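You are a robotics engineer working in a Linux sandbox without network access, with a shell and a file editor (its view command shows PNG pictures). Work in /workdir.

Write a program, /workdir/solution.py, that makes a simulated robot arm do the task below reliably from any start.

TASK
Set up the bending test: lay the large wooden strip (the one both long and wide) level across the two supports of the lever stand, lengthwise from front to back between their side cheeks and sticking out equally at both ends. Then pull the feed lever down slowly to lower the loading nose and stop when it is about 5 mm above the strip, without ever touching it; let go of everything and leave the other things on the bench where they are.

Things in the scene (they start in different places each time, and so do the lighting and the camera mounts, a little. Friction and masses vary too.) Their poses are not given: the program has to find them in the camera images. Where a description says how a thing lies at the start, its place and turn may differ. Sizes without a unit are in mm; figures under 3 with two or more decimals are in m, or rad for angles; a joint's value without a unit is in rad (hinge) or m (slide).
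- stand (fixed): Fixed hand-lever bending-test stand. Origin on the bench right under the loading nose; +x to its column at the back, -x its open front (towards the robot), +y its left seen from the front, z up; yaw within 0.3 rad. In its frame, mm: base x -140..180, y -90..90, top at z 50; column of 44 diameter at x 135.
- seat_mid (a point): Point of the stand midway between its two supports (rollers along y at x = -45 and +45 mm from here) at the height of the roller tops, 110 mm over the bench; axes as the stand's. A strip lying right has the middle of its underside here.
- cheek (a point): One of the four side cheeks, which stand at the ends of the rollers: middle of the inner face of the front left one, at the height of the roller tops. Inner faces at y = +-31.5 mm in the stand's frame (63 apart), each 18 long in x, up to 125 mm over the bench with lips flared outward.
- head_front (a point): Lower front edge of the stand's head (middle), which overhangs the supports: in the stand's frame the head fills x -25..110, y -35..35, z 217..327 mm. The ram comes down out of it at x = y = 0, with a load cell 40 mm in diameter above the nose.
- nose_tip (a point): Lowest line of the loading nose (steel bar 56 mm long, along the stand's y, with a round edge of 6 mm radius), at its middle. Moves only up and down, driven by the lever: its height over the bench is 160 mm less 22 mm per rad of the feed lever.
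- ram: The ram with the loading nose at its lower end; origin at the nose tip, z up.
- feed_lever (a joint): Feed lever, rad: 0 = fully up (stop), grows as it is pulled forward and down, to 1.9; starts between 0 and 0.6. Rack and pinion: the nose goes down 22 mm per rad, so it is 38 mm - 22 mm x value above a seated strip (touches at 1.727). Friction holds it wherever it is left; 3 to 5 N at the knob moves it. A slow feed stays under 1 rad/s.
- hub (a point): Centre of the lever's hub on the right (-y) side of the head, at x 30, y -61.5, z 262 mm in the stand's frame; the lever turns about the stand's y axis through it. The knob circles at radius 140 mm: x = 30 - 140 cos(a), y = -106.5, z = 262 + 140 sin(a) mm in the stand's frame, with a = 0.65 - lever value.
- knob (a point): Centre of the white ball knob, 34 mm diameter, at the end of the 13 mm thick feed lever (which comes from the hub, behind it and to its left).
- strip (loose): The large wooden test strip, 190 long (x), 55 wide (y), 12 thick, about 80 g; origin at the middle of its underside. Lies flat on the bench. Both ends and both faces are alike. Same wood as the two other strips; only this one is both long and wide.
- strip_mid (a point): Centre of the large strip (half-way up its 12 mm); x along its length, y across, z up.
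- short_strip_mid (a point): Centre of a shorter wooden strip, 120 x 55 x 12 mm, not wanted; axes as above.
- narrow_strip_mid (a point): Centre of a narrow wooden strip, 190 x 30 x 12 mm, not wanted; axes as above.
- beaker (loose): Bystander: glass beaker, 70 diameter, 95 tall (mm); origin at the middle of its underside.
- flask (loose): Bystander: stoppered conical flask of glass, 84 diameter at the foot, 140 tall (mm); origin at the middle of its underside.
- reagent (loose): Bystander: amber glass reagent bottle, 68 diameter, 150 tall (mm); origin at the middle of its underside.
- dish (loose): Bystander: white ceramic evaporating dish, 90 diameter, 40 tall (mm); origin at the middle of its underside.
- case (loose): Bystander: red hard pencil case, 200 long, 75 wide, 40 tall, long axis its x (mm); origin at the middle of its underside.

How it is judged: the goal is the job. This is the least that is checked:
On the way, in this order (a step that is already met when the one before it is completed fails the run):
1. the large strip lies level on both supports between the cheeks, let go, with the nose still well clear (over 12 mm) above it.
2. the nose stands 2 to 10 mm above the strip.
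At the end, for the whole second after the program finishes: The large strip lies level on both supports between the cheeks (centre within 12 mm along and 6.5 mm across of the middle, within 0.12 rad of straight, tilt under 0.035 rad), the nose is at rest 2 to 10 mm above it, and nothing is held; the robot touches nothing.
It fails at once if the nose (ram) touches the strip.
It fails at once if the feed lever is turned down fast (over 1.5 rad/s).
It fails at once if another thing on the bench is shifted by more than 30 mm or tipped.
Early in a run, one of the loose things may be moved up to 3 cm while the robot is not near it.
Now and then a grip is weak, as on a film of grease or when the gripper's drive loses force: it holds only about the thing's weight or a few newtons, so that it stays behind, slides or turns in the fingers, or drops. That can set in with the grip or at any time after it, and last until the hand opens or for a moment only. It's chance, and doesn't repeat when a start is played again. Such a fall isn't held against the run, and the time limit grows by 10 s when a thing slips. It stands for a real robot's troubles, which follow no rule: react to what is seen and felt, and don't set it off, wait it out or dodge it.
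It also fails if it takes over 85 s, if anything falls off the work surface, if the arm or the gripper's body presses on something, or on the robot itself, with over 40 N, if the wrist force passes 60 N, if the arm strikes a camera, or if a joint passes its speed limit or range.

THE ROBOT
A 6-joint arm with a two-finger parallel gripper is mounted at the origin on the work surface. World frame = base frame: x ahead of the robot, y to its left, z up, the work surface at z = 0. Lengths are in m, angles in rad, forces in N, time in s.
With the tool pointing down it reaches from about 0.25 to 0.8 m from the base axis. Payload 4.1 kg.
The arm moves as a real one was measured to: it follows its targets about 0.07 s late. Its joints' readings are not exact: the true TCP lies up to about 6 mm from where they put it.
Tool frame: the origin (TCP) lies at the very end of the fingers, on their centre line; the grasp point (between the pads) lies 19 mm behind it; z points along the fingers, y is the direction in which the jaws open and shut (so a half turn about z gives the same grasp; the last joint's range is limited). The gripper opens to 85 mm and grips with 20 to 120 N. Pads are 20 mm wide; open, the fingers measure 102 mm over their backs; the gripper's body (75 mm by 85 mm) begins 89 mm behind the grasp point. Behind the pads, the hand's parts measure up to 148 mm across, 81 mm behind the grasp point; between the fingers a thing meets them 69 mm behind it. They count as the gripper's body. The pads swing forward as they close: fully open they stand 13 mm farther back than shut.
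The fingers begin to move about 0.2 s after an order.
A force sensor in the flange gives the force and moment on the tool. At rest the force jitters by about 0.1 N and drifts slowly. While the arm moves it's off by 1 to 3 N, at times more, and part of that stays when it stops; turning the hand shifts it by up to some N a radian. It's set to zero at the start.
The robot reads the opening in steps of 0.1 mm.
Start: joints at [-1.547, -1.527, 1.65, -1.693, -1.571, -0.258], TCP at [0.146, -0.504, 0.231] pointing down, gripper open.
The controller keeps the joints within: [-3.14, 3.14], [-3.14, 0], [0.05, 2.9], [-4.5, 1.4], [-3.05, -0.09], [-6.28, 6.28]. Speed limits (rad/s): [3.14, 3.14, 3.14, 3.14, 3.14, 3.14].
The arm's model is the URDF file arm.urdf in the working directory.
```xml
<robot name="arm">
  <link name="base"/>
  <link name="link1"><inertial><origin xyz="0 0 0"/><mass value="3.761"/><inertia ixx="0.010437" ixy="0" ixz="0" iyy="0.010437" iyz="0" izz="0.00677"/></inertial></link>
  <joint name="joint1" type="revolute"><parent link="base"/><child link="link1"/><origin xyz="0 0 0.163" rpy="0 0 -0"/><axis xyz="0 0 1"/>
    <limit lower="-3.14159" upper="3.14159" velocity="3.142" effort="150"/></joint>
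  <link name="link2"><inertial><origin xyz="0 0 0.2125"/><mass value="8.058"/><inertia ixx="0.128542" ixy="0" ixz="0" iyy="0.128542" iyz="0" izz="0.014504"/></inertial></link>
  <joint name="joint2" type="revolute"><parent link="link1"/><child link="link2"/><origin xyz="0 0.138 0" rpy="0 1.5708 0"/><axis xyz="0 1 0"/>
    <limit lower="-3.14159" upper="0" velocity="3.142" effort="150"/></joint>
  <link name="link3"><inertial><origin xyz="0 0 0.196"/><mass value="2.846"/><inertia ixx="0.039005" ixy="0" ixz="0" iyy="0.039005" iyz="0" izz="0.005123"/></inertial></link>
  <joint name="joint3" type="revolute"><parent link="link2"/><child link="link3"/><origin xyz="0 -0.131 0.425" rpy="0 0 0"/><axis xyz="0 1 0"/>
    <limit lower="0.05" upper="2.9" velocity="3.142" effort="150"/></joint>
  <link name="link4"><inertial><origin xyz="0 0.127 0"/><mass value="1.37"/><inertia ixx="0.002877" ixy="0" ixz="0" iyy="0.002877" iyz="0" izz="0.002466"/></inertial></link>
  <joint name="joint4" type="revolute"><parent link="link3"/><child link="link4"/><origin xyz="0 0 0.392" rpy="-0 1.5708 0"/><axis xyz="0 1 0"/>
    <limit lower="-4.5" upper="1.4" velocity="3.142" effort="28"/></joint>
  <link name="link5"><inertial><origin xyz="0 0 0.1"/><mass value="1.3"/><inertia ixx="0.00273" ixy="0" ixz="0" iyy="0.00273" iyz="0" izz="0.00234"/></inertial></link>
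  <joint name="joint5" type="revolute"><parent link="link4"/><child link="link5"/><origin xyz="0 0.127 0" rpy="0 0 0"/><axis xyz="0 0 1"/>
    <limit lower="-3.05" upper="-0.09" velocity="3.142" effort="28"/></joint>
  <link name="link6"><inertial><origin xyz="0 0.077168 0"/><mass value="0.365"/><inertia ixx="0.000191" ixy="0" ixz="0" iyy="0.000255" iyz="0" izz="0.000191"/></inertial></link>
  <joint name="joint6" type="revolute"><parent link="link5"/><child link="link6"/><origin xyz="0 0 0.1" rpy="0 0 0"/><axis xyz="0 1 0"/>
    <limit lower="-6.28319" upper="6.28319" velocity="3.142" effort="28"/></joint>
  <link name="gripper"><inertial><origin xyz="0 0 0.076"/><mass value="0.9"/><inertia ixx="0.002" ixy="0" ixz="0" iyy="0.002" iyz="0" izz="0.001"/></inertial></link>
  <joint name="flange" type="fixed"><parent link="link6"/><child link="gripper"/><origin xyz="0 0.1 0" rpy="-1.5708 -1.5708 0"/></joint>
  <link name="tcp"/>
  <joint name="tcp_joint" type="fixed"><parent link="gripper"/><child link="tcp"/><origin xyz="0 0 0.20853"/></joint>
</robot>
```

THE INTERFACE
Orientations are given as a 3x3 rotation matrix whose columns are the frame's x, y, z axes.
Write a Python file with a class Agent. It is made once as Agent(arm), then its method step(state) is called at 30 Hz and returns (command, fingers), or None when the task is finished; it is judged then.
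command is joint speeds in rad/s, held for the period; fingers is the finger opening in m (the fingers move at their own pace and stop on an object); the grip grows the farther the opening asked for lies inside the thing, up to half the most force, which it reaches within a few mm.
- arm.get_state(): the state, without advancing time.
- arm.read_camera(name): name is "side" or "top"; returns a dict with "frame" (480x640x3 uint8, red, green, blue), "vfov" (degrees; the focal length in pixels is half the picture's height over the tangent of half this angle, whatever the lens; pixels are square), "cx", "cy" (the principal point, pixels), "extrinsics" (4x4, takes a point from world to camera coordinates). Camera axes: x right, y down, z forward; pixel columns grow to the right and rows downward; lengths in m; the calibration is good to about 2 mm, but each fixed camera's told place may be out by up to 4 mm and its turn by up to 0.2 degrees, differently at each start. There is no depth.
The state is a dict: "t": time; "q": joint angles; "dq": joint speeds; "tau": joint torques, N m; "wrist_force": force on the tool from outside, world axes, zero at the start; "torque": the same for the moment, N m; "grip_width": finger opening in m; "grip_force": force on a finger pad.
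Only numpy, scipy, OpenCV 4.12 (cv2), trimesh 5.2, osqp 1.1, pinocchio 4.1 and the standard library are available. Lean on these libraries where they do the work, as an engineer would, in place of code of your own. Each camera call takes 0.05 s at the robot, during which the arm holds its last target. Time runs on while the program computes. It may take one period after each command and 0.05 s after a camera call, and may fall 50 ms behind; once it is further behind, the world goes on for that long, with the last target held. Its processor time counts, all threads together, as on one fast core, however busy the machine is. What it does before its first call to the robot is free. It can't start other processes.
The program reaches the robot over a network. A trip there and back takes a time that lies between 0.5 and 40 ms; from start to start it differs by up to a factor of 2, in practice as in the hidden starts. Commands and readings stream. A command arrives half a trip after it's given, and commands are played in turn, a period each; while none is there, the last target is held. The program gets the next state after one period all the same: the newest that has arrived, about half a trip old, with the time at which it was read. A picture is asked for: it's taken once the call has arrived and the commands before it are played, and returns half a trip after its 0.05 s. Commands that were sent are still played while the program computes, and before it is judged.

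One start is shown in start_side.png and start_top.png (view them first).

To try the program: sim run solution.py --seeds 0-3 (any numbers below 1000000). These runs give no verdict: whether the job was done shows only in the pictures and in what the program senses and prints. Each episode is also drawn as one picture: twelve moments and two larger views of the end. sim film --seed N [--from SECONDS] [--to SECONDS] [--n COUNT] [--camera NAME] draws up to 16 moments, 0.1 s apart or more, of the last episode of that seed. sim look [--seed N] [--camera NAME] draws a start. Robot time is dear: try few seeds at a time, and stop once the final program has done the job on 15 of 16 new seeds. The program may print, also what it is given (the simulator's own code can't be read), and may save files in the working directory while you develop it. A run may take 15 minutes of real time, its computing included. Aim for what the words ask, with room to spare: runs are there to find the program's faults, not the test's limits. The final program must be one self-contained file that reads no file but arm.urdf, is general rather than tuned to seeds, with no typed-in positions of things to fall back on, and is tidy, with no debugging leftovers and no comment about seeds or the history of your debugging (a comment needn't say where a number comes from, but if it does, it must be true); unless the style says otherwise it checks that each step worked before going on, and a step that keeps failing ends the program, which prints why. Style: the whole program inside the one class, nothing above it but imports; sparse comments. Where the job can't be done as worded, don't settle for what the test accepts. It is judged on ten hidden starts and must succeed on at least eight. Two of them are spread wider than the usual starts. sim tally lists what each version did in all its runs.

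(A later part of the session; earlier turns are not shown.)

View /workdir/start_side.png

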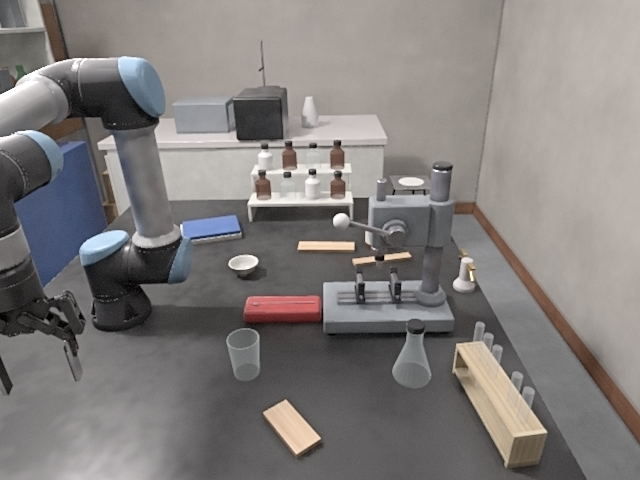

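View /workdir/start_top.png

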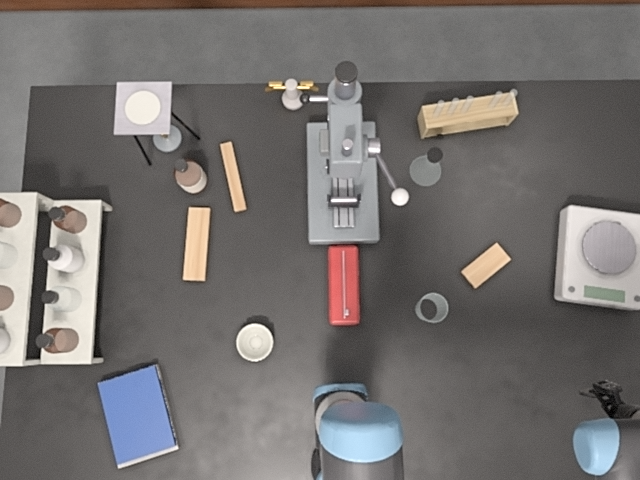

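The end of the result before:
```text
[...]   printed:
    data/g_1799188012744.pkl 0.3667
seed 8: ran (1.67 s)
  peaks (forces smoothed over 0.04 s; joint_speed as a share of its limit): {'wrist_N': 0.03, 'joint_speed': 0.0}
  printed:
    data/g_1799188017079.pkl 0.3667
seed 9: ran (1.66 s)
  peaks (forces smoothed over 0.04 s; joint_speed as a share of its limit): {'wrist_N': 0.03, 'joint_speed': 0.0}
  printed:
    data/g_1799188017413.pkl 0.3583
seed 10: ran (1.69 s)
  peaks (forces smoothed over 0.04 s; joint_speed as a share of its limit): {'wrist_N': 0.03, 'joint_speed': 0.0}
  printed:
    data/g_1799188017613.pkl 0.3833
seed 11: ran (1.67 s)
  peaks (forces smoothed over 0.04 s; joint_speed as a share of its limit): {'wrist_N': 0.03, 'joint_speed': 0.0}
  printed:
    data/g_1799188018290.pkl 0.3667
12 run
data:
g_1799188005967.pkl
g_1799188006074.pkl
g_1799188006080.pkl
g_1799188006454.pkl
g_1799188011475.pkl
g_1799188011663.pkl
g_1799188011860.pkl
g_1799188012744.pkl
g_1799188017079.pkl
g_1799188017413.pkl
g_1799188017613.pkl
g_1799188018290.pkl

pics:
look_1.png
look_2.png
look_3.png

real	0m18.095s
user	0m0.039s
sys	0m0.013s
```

```bash
cd /workdir/data; i=0; for n in 006454 006080 006074 005967 011475 011860 011663 012744 017079 017413 017613 018290; do mv g_1799188$n.pkl s$i.pkl; i=$((i+1)); done; cd ..
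cat > m.py <<'E'
import pickle,numpy as np,cv2
np.set_printoptions(precision=4,suppress=True)
D=[pickle.load(open(f'data/s{i}.pkl','rb')) for i in range(12)]
print(D[0]['st'])
for d in D[:4]:
  for c in('top','side'):
    k=d[c][0];E=k['extrinsics'];print(c,k.keys(),k['vfov'],k['cx'],k['cy'],-E[:3,:3].T@E[:3,3],E[2,:3],np.std(k['frame'].astype(float)-d[c][1]['frame']))
im=[d['top'][0]['frame'][:,:,::-1] for d in D]
cv2.imwrite('pics/a.png',np.vstack([np.hstack(im[i*3:i*3+3]) for i in range(4)]))
def crop(d,c,p,h=110,s=4):
    k=d[c][0];E=k['extrinsics'];f=240/np.tan(np.radians(k['vfov']/2));q=E[:3,:3]@p+E[:3,3];u=int(k['cx']+f*q[0]/q[2]);v=int(k['cy']+f*q[1]/q[2])
    a=np.mean([x['frame'] for x in d[c]],0).astype(np.uint8)[:,:,::-1]
    return cv2.resize(a[v-h:v+h,u-h:u+h],None,fx=s,fy=s,interpolation=cv2.INTER_CUBIC)
cv2.imwrite('pics/b.png',np.vstack([np.hstack([crop(D[i],c,np.array([.68,0,.15])) for c in('top','side')]) for i in (0,2)]))
E
python m.py
```

View /workdir/pics/a.png

View /workdir/pics/b.png

```text
{'t': 0.0, 'q': array([-1.5471, -1.5271,  1.6496, -1.6932, -1.5708, -0.2581]), 'dq': array([ 0.0007, -0.0004, -0.0014, -0.0005, -0.0012,  0.0001]), 'tau': array([  0.0455, -24.8395, -22.9669,  -2.5854,  -0.0041,   0.0221]), 'wrist_force': array([0., 0., 0.]), 'torque': array([-0.    , -0.0006,  0.0004]), 'grip_force': 0.0, 'grip_width': 0.085436}
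top dict_keys(['frame', 'vfov', 'cx', 'cy', 'extrinsics']) 47.779675974147594 321.5185008780301 241.4535151846065 [0.3183 0.0444 1.3685] [ 0.1894 -0.0028 -0.9819] 3.4243266687109557
side dict_keys(['frame', 'vfov', 'cx', 'cy', 'extrinsics']) 56.41988309007371 321.89305233938256 239.02915170706146 [ 0.5529 -0.9884  0.6921] [-0.0055  0.9047 -0.4261] 2.5993429249203803
top dict_keys(['frame', 'vfov', 'cx', 'cy', 'extrinsics']) 47.779675974147594 321.5185008780301 241.4535151846065 [0.3024 0.0539 1.3918] [ 0.196  -0.0016 -0.9806] 3.229968478828852
side dict_keys(['frame', 'vfov', 'cx', 'cy', 'extrinsics']) 56.41988309007371 321.89305233938256 239.02915170706146 [ 0.5521 -0.9735  0.7074] [-0.008   0.8985 -0.439 ] 2.2506264981753885
top dict_keys(['frame', 'vfov', 'cx', 'cy', 'extrinsics']) 47.779675974147594 321.5185008780301 241.4535151846065 [0.3119 0.0713 1.3965] [ 0.1912 -0.0247 -0.9812] 3.2059742852888413
side dict_keys(['frame', 'vfov', 'cx', 'cy', 'extrinsics']) 56.41988309007371 321.89305233938256 239.02915170706146 [ 0.5486 -0.9717  0.7292] [ 0.0067  0.887  -0.4617] 2.6516413607833873
top dict_keys(['frame', 'vfov', 'cx', 'cy', 'extrinsics']) 47.779675974147594 321.5185008780301 241.4535151846065 [0.3262 0.0552 1.3956] [ 0.1639  0.0108 -0.9864] 3.3096807050498187
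side dict_keys(['frame', 'vfov', 'cx', 'cy', 'extrinsics']) 56.41988309007371 321.89305233938256 239.02915170706146 [ 0.5325 -0.9665  0.6919] [-0.0011  0.9036 -0.4285] 2.4722649752933687
```

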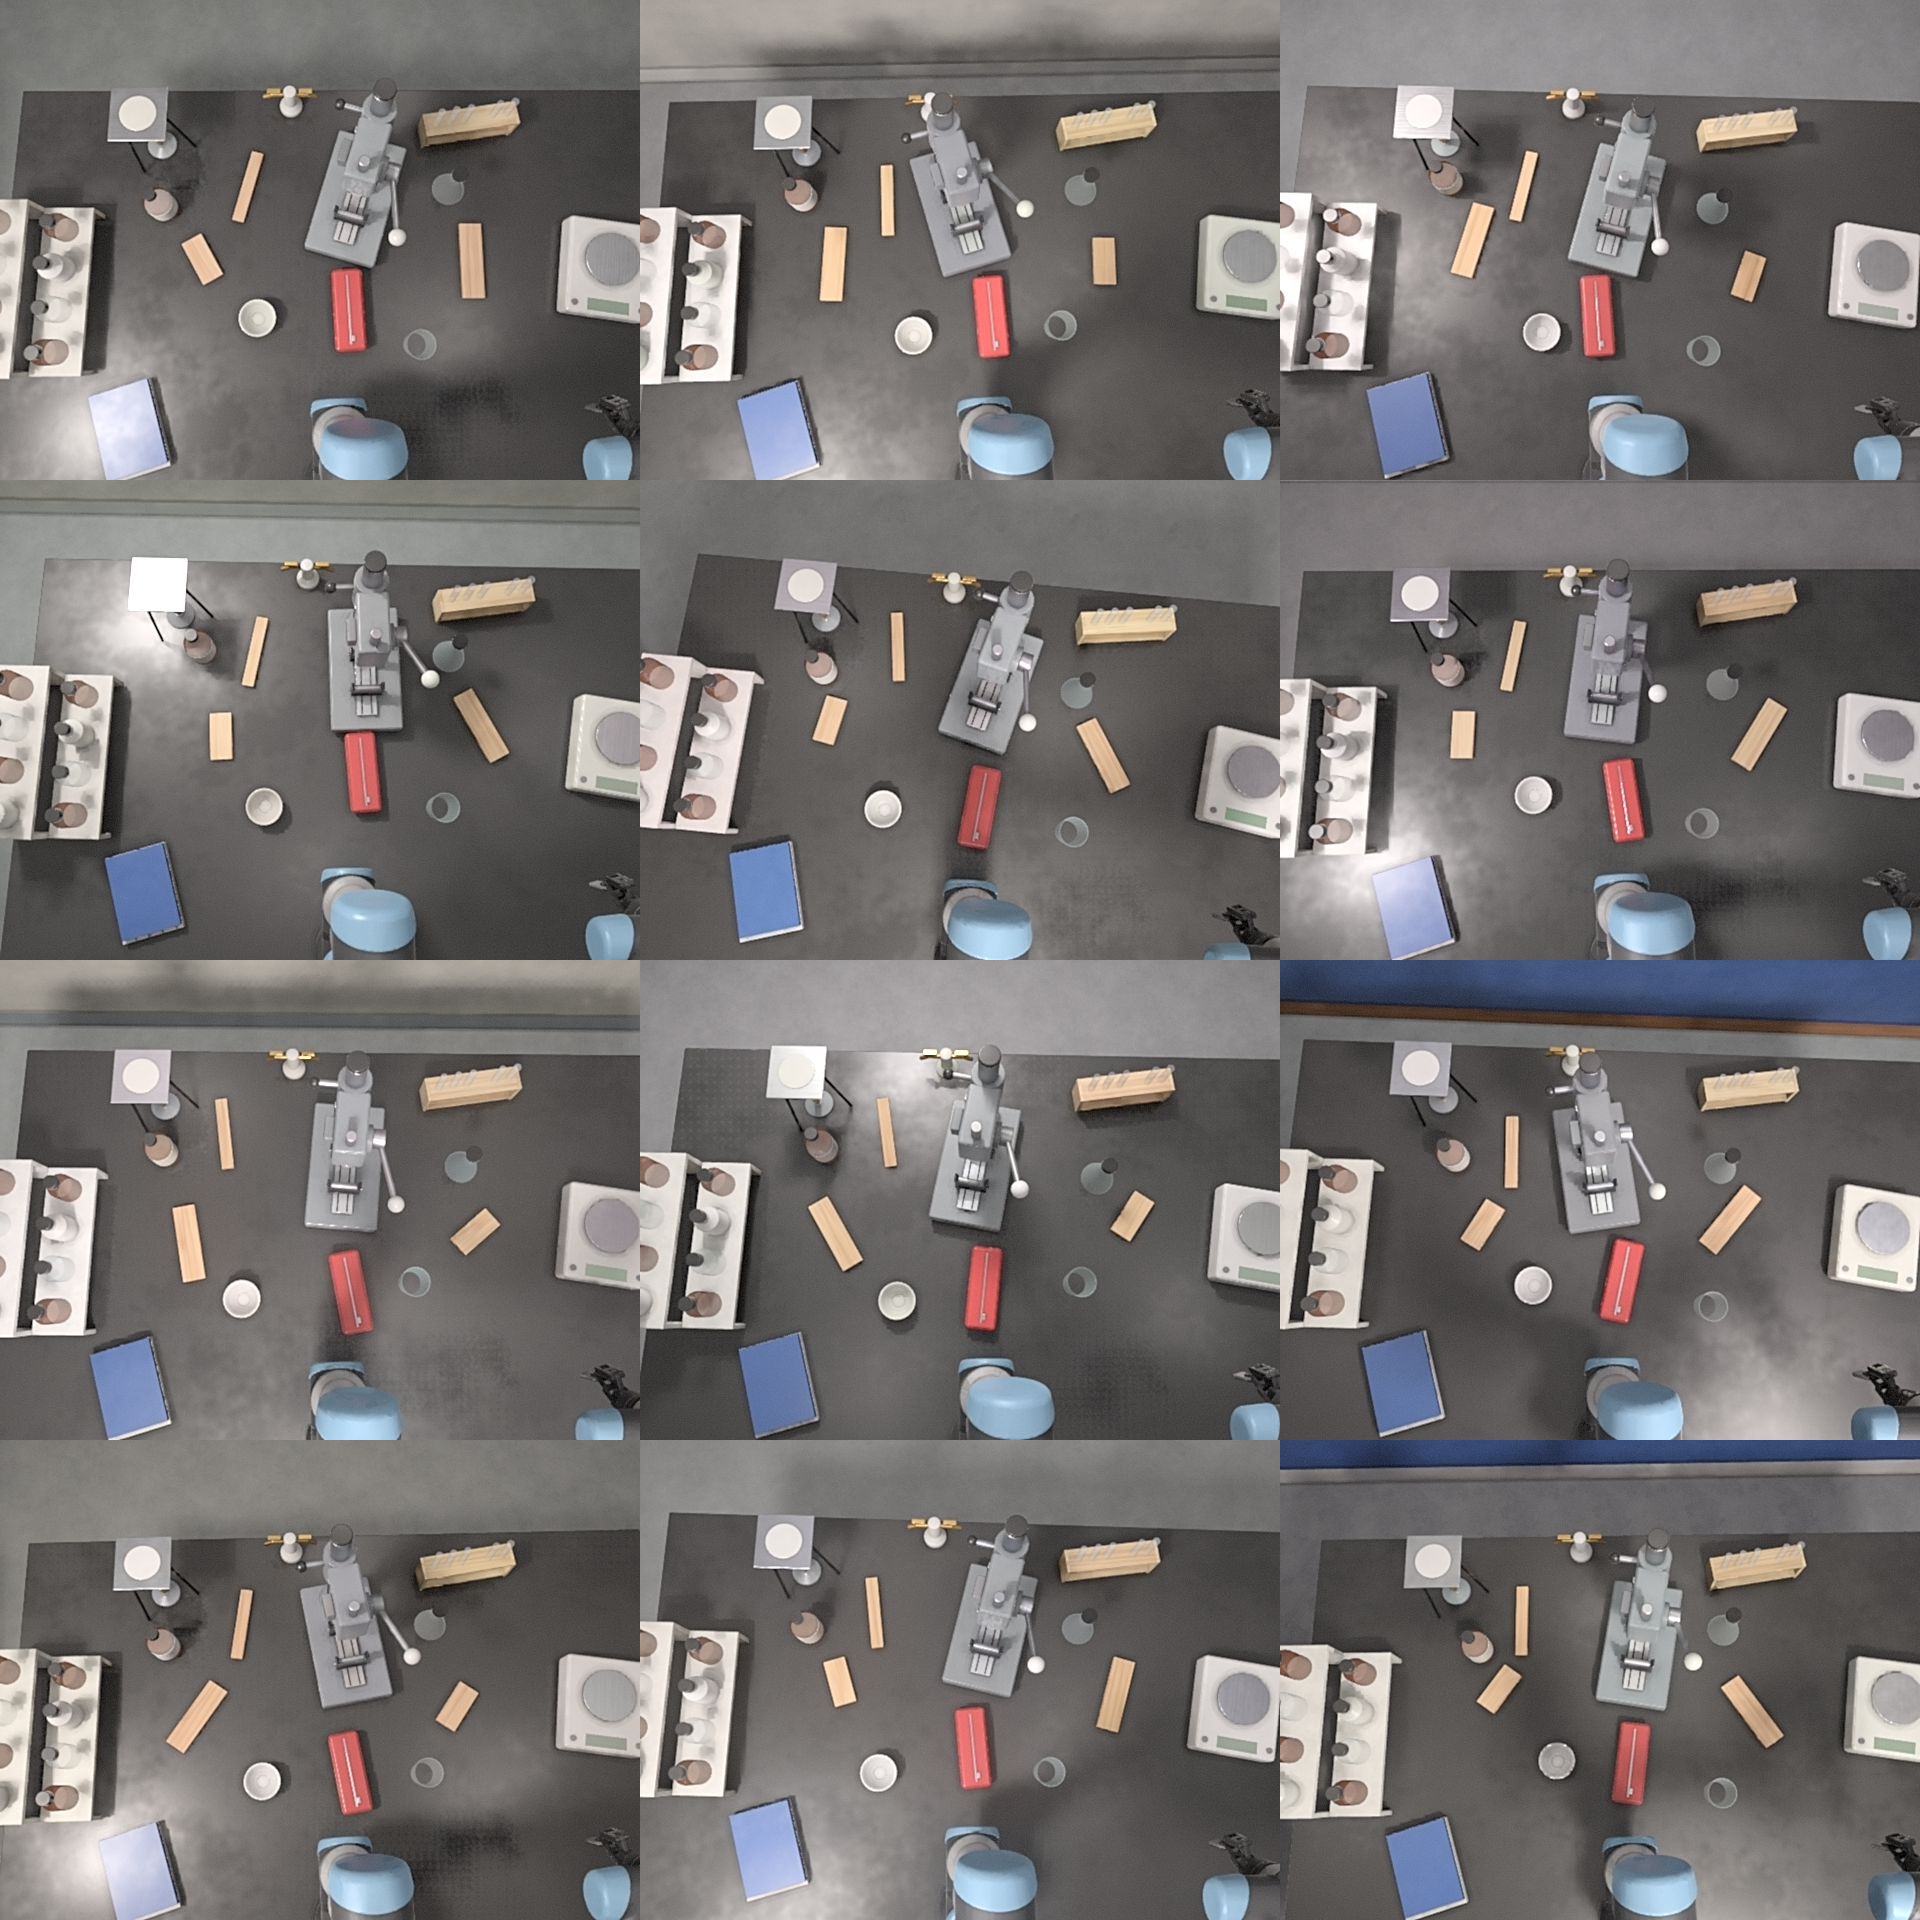

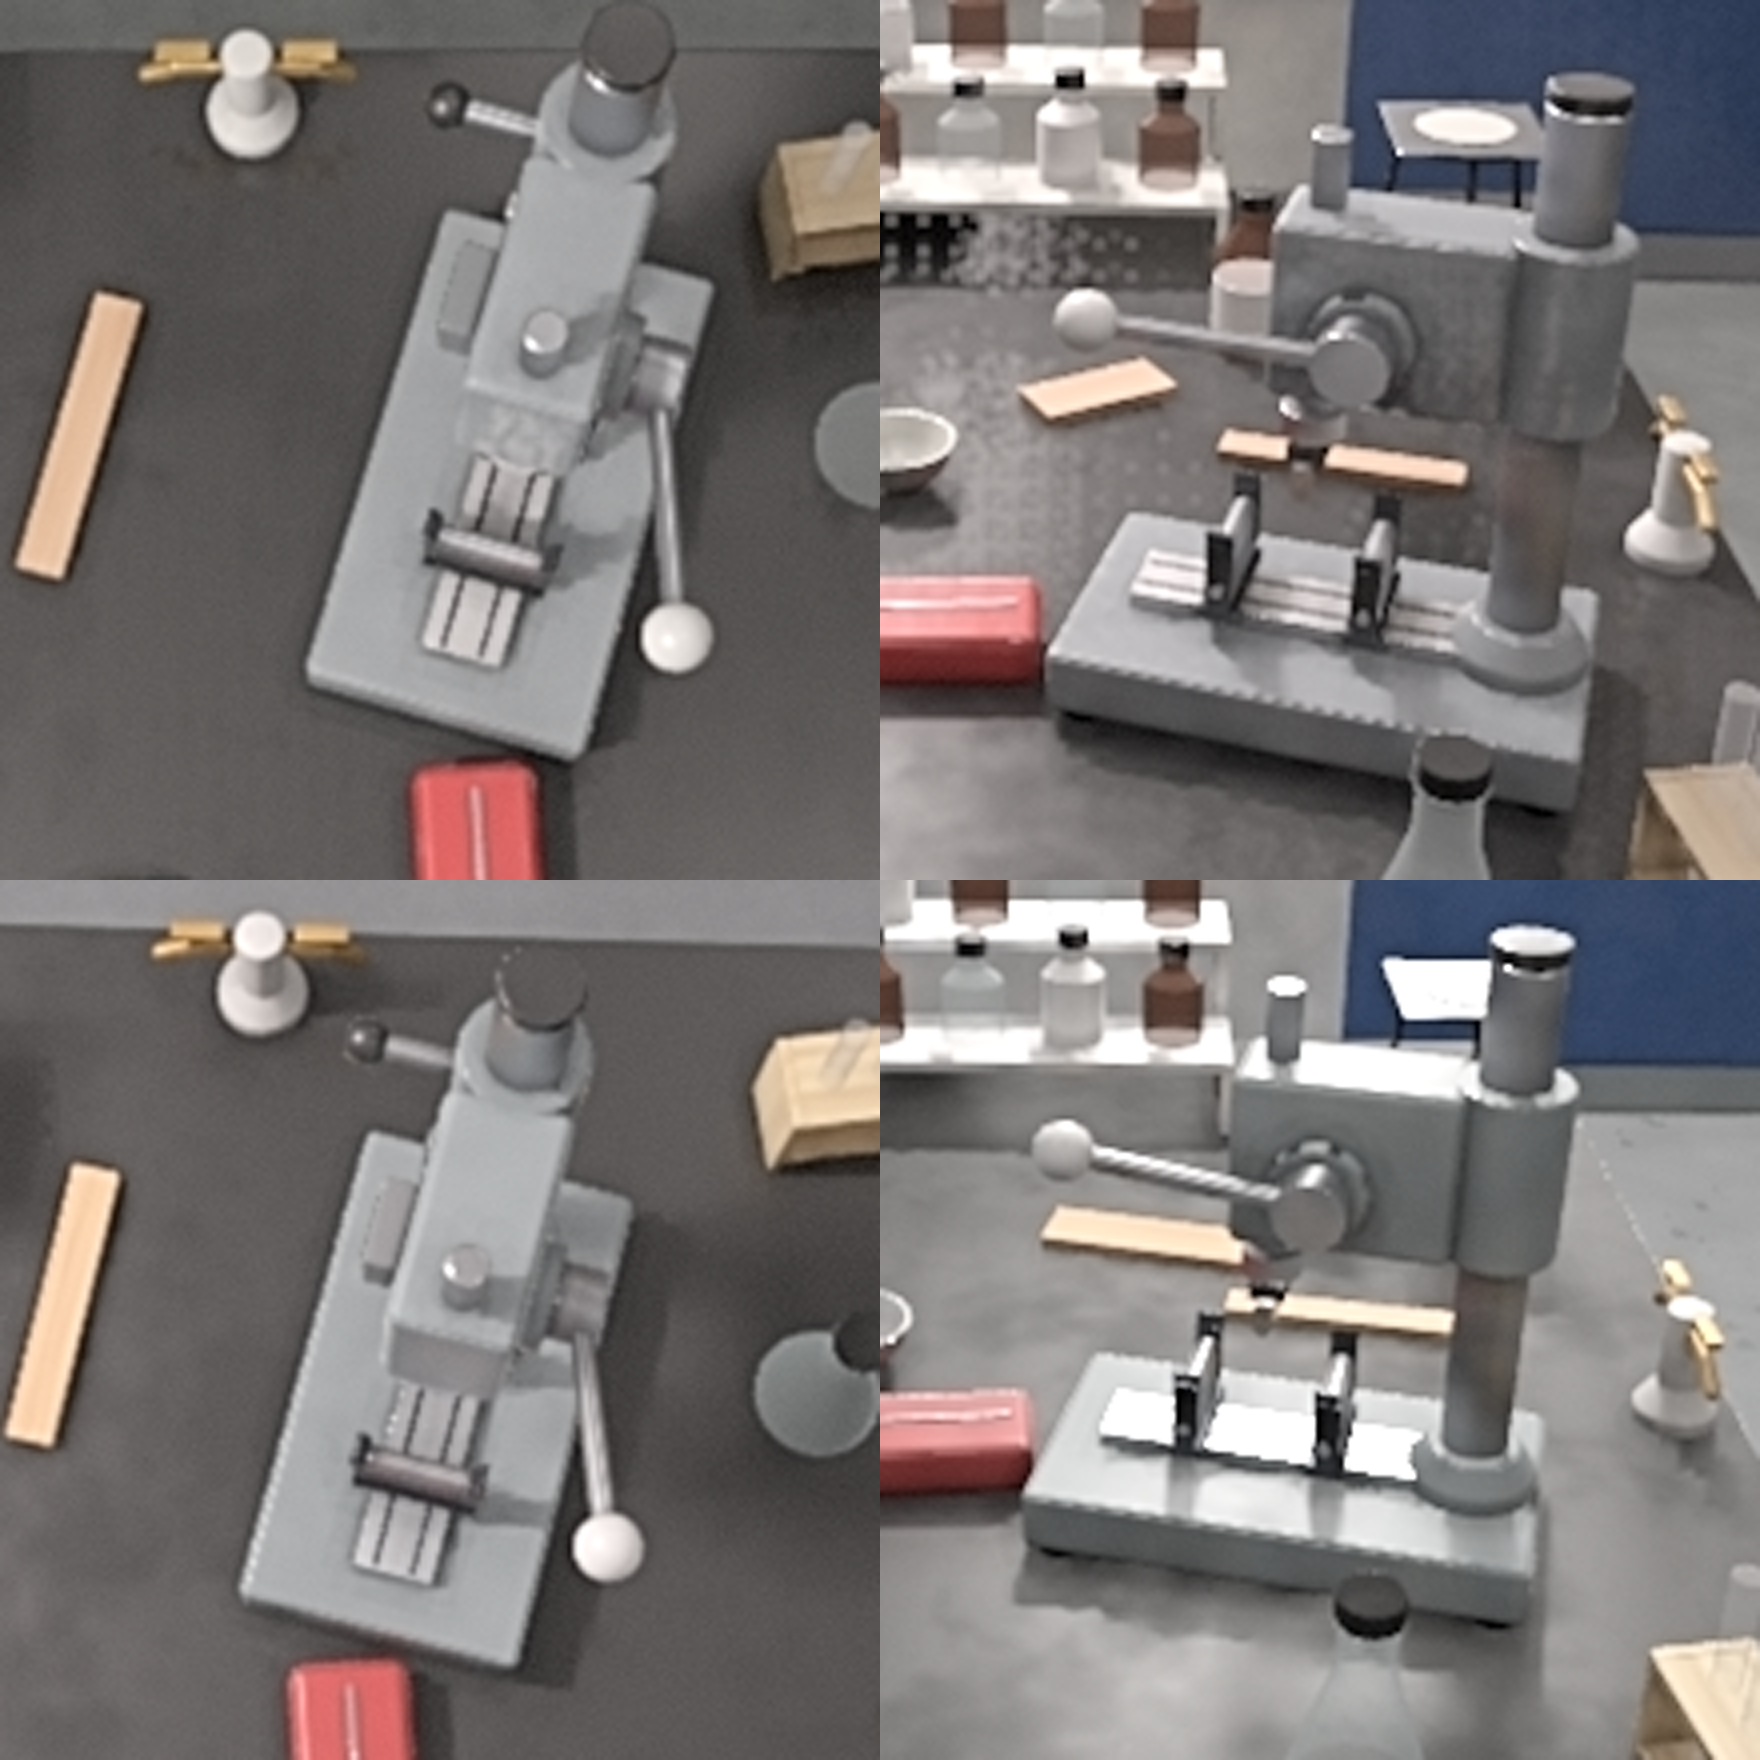

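```bash
cd /workdir; cat > p0.py <<'E'
import pickle,numpy as np,cv2,time
from scipy.optimize import minimize
from scipy.ndimage import map_coordinates as mc
np.set_printoptions(precision=4,suppress=True,linewidth=150)
D=[pickle.load(open(f'data/s{i}.pkl','rb')) for i in range(12)]
def cam(d,c):
    k=d[c][0];f=240/np.tan(np.radians(k['vfov']/2));K=np.array([[f,0,k['cx']],[0,f,k['cy']],[0,0,1]])
    return dict(P=K@k['extrinsics'][:3],im=np.mean([x['frame'] for x in d[c]],0).astype(np.float32))
def pr(c,p):
    q=p@c['P'][:,:3].T+c['P'][:,3];return q[...,:2]/q[...,2:]
def W(s,p):
    c,n=np.cos(s[2]),np.sin(s[2]);return p@np.array([[c,n,0],[-n,c,0],[0,0,1]])+[s[0],s[1],0]
def rect(c,p):
    u=pr(c,p).astype(np.float32);return cv2.remap(c['im'],u[...,0],u[...,1],cv2.INTER_CUBIC)
def fit(c):
    best=(-1,)
    g=np.stack(np.meshgrid(np.arange(.2,1.1,.003),np.arange(-.6,.6,.003),[.048],indexing='ij'),-1)[:,:,0]
    for yaw in np.arange(-.4,.41,.025):
        r=cv2.GaussianBlur(rect(c,W((0,0,yaw),g)).mean(2),(0,0),1)
        gx,gy=[np.clip(a,-8,8) for a in np.gradient(r)]
        ax=cv2.blur(gx,(59,1));ay=cv2.blur(gy,(1,107))
        s=np.roll(ax,53,0)-.4*np.roll(ax,-53,0)+np.roll(ay,30,1)-np.roll(ay,-30,1)
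        i=np.unravel_index(s.argmax(),s.shape)
        if s[i]>best[0]:best=(s[i],*W((0,0,yaw),g[i]-[.02,0,0])[:2],yaw)
    t=np.linspace(0,1,40)[:,None]
    segs=[((-130,90,47),(170,90,47),(0,1,0)),((-130,-90,47),(170,-90,47),(0,-1,0)),((-139,-80,49),(-139,80,49),(-1,0,0)),((179,55,49),(179,85,49),(1,0,0)),((179,-55,49),(179,-85,49),(1,0,0))]
    p=np.vstack([np.array(a)*(1-t)+np.array(b)*t for a,b,n in segs])/1e3;n=np.repeat([s[2] for s in segs],40,0)*.002
    G=cv2.GaussianBlur(c['im'].mean(2),(0,0),.7)
    f=lambda s:np.sum(mc(G,pr(c,W(s,p+n)).T[::-1],order=1)-mc(G,pr(c,W(s,p-n)).T[::-1],order=1))
    x=np.array(best[1:]);r=minimize(f,x,method='Nelder-Mead',options=dict(initial_simplex=np.vstack([x,x+np.diag([.002,.002,.01])]),xatol=1e-5))
    print(np.array(best),r.x);return r.x
if __name__=='__main__':
  A=[];B=[];S=[]
  for d in D:
    c=cam(d,'top');s=fit(c);k=cam(d,'side');S.append(s)
    A.append(np.hstack([rect(c,W(s,np.stack(np.meshgrid(np.arange(.2,-.16,-.0004),np.arange(.12,-.12,-.0004),[z],indexing='ij'),-1)[:,:,0])) for z in(.05,.06,.12)]))
    B.append(np.hstack([rect(k,W(s,np.stack(np.meshgrid(np.arange(-.16,.2,.0004),[y],np.arange(.44,-.02,-.0004),indexing='ij'),-1)[:,0].transpose(1,0,2))) for y in(-.035,0)]))
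  pickle.dump(S,open('data/S.pkl','wb'))
  for n,a in(('a',A),('b',B)):
    a=np.clip(np.mean(a,0),0,255)[:,:,::-1].copy();a[::50,::5]=(0,255,255);a[::5,::50]=(0,255,255);cv2.imwrite(f'pics/{n}.png',a)
  # straightness of the bench edge
  G=cam(D[2],'top')['im'].mean(2);us=np.r_[35:110:10,185:260:10,400:635:15];vs=[]
  for u in us:
    g=-np.diff(G[78:108,u-2:u+3].mean(1));i=g.argmax();vs.append(i+(g[i+1]-g[i-1])/(2*(2*g[i]-g[i-1]-g[i+1])))
  print(np.round(vs-np.polyval(np.polyfit(us,vs,1),us),1))
E
python p0.py
```

View /workdir/pics/a.png

View /workdir/pics/b.png

```text
[24.7908  0.6698 -0.0376 -0.3   ] [ 0.6693 -0.0405 -0.2921]
[23.9547  0.6437  0.0498  0.25  ] [0.6429 0.0508 0.266 ]
[24.356   0.6454  0.0055 -0.25  ] [ 0.6445  0.0025 -0.2472]
[23.7903  0.6731 -0.0372  0.025 ] [ 0.6731 -0.0371  0.047 ]
[25.1138  0.6636  0.0039 -0.25  ] [ 0.6643  0.0038 -0.2509]
[25.3355  0.6572  0.0323 -0.125 ] [ 0.6584  0.031  -0.1315]
[23.9402  0.6499 -0.0139 -0.1   ] [ 0.6494 -0.0159 -0.0753]
[23.7937  0.6529  0.0399 -0.175 ] [ 0.6554  0.0389 -0.1582]
[24.2147  0.6407  0.0463  0.175 ] [0.6401 0.044  0.1698]
[23.8349  0.6675 -0.0191  0.175 ] [ 0.6683 -0.0191  0.1624]
[25.2348  0.6679 -0.0267 -0.225 ] [ 0.6665 -0.0267 -0.2137]
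[25.186   0.6493 -0.0325 -0.175 ] [ 0.6508 -0.0302 -0.1685]
[ 0.  -0.1 -0.3  0.2  0.1 -0.1 -0.3  0.2  0.2 -0.  -0.2  0.2  0.1 -0.   0.   0.3  0.1  0.1 -0.2  0.1 -0.1 -0.3  0.  -0.2  0.1 -0.1 -0.1  0.1 -0.1
  0.2 -0.   0.1]
[ WARN:0@6.148] global loadsave.cpp:1063 imwrite_ Unsupported depth image for selected encoder is fallbacked to CV_8U.
```

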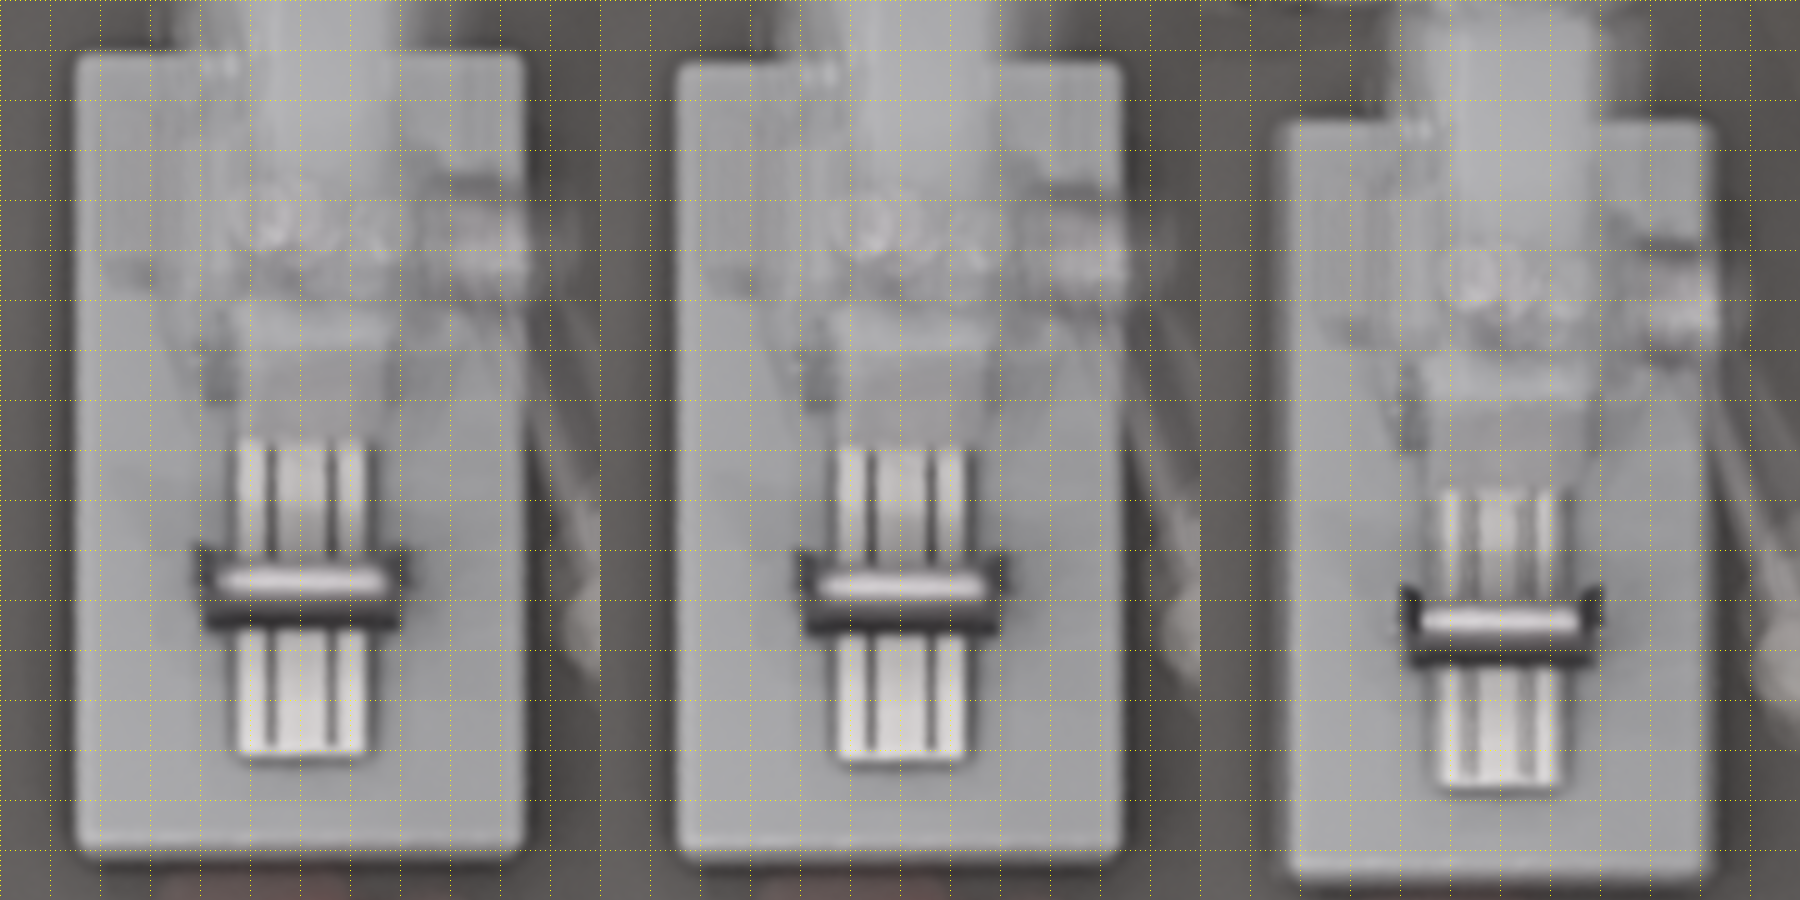

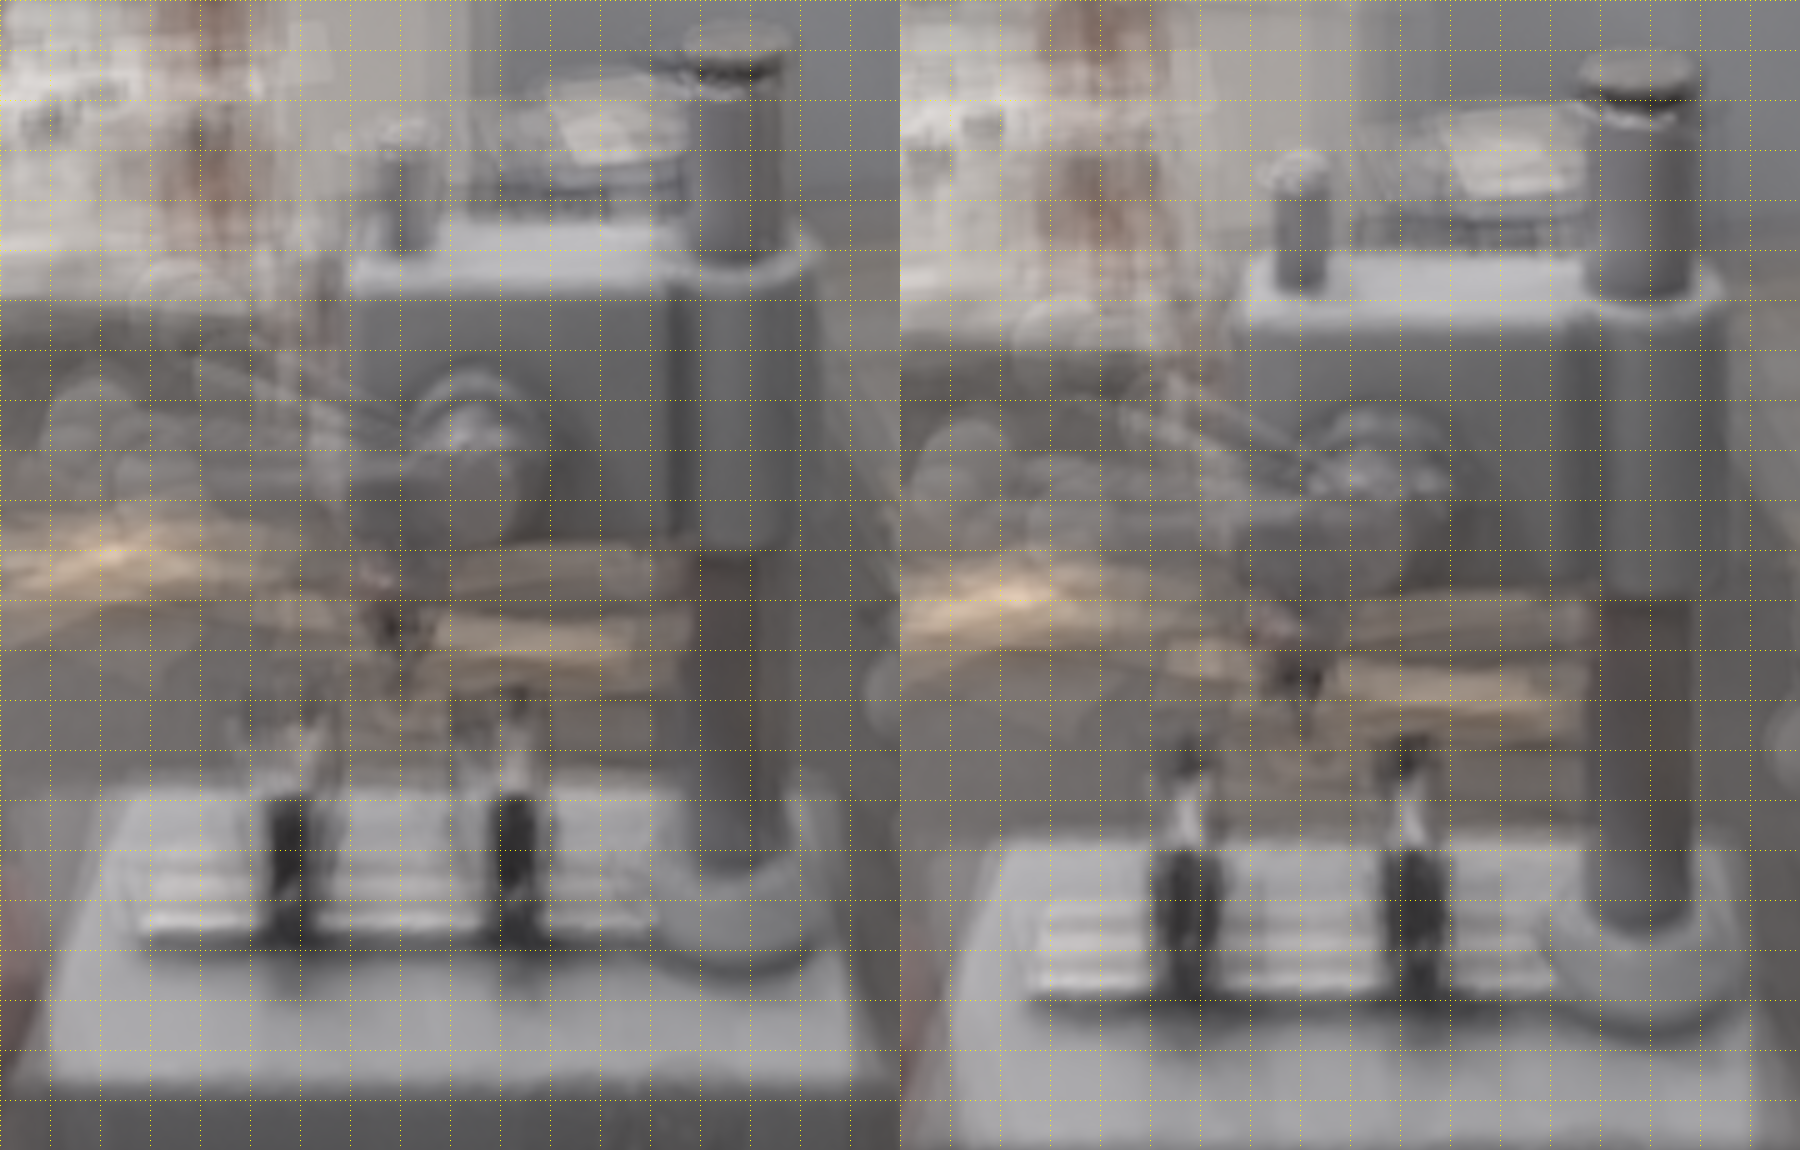

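```bash
cd /workdir; cat > p1.py <<'E'
from p0 import *
rows=[]
for i,y in((0,-.33),(2,.33),(3,-.31),(7,.33)):
  r=[]
  for n in('top','side'):
    c=cam(D[i],n);u,v=pr(c,np.array([.53,y,0])).astype(int);a=D[i][n][0]['frame'][v-50:v+50,u-50:u+50].astype(np.float32)
    a=cv2.copyMakeBorder(a,0,100-a.shape[0],0,0,0)
    R,G,B=a.transpose(2,0,1);m=(R-B>25)&(G-B>10);print(i,n,np.percentile(a[m],[10,50,90],axis=0).tolist(),np.median(a[~m],0))
    for b in(a[:,:,::-1],np.dstack([(R-B)*3]*3),np.dstack([(R-B)/(R+10)*550]*3)):
      r.append(cv2.resize(np.clip(b,0,255).astype(np.uint8),None,fx=3.2,fy=3.2,interpolation=0))
  rows.append(np.hstack(r))
cv2.imwrite('pics/a.png',np.vstack(rows))
print(D[0]['top'][0]['frame'][260,455:490].T);print(D[3]['side'][0]['frame'][400:445,335].T)
E
python p1.py
```

View /workdir/pics/a.png

```text
0 top [[136.0, 116.0, 100.0], [213.0, 176.0, 147.0], [222.0, 188.0, 161.0]] [88. 85. 83.]
0 side [[152.0, 125.0, 108.0], [238.0, 205.0, 183.0], [247.0, 216.0, 198.0]] [130. 125. 125.]
2 top [[141.60000000000002, 121.0, 102.0], [251.0, 210.0, 172.0], [255.0, 220.0, 187.0]] [120. 115. 114.]
2 side [[101.0, 84.0, 67.0], [253.0, 227.0, 199.0], [255.0, 238.0, 212.0]] [149. 146. 144.]
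3 top [[136.0, 118.30000000000001, 99.0], [183.0, 156.0, 127.0], [204.0, 175.0, 145.0]] [79. 77. 76.]
3 side [[146.8, 127.80000000000001, 110.80000000000001], [196.0, 171.0, 148.0], [212.20000000000027, 187.0, 162.0]] [93. 90. 90.]
7 top [[157.0, 136.0, 117.0], [232.0, 197.0, 162.0], [238.0, 207.0, 177.0]] [103. 100.  99.]
7 side [[128.4, 112.0, 97.0], [241.0, 210.0, 183.0], [253.0, 225.0, 199.60000000000002]] [100.  96.  95.]
[[ 85  80  81  68  89 164 216 226 223 222 216 213 207 205 208 219 220 218 217 212 210 211 211 212 219 221 216 193 103  49  59  75  81  86  80]
 [ 81  76  74  56  71 140 186 193 188 187 179 176 170 167 170 182 184 181 181 176 173 174 173 175 182 186 185 166  83  36  51  70  78  83  77]
 [ 80  73  69  48  57 120 162 166 159 157 150 146 140 137 140 152 154 152 151 146 143 144 144 145 153 158 159 146  68  27  46  68  76  82  76]]
[[ 82  80  79  77  68  61 138 186 186 183 191 194 194 194 194 195 192 193 194 197 202 203 197 196 200 200 208 211 213 214 214 210 174 105  90  88
   69  36  36  54  79  84  85  90  91]
 [ 79  78  76  73  62  51 124 168 165 161 168 170 170 170 170 171 168 168 169 172 177 178 171 170 174 174 182 185 187 188 190 187 152  86  74  74
   59  28  30  50  76  80  82  87  88]
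 [ 79  77  75  71  57  43 112 152 146 140 146 148 148 148 147 148 145 145 146 148 153 155 148 146 150 150 158 161 163 165 166 165 132  68  58  61
   49  21  26  47  74  79  81  87  87]]
```

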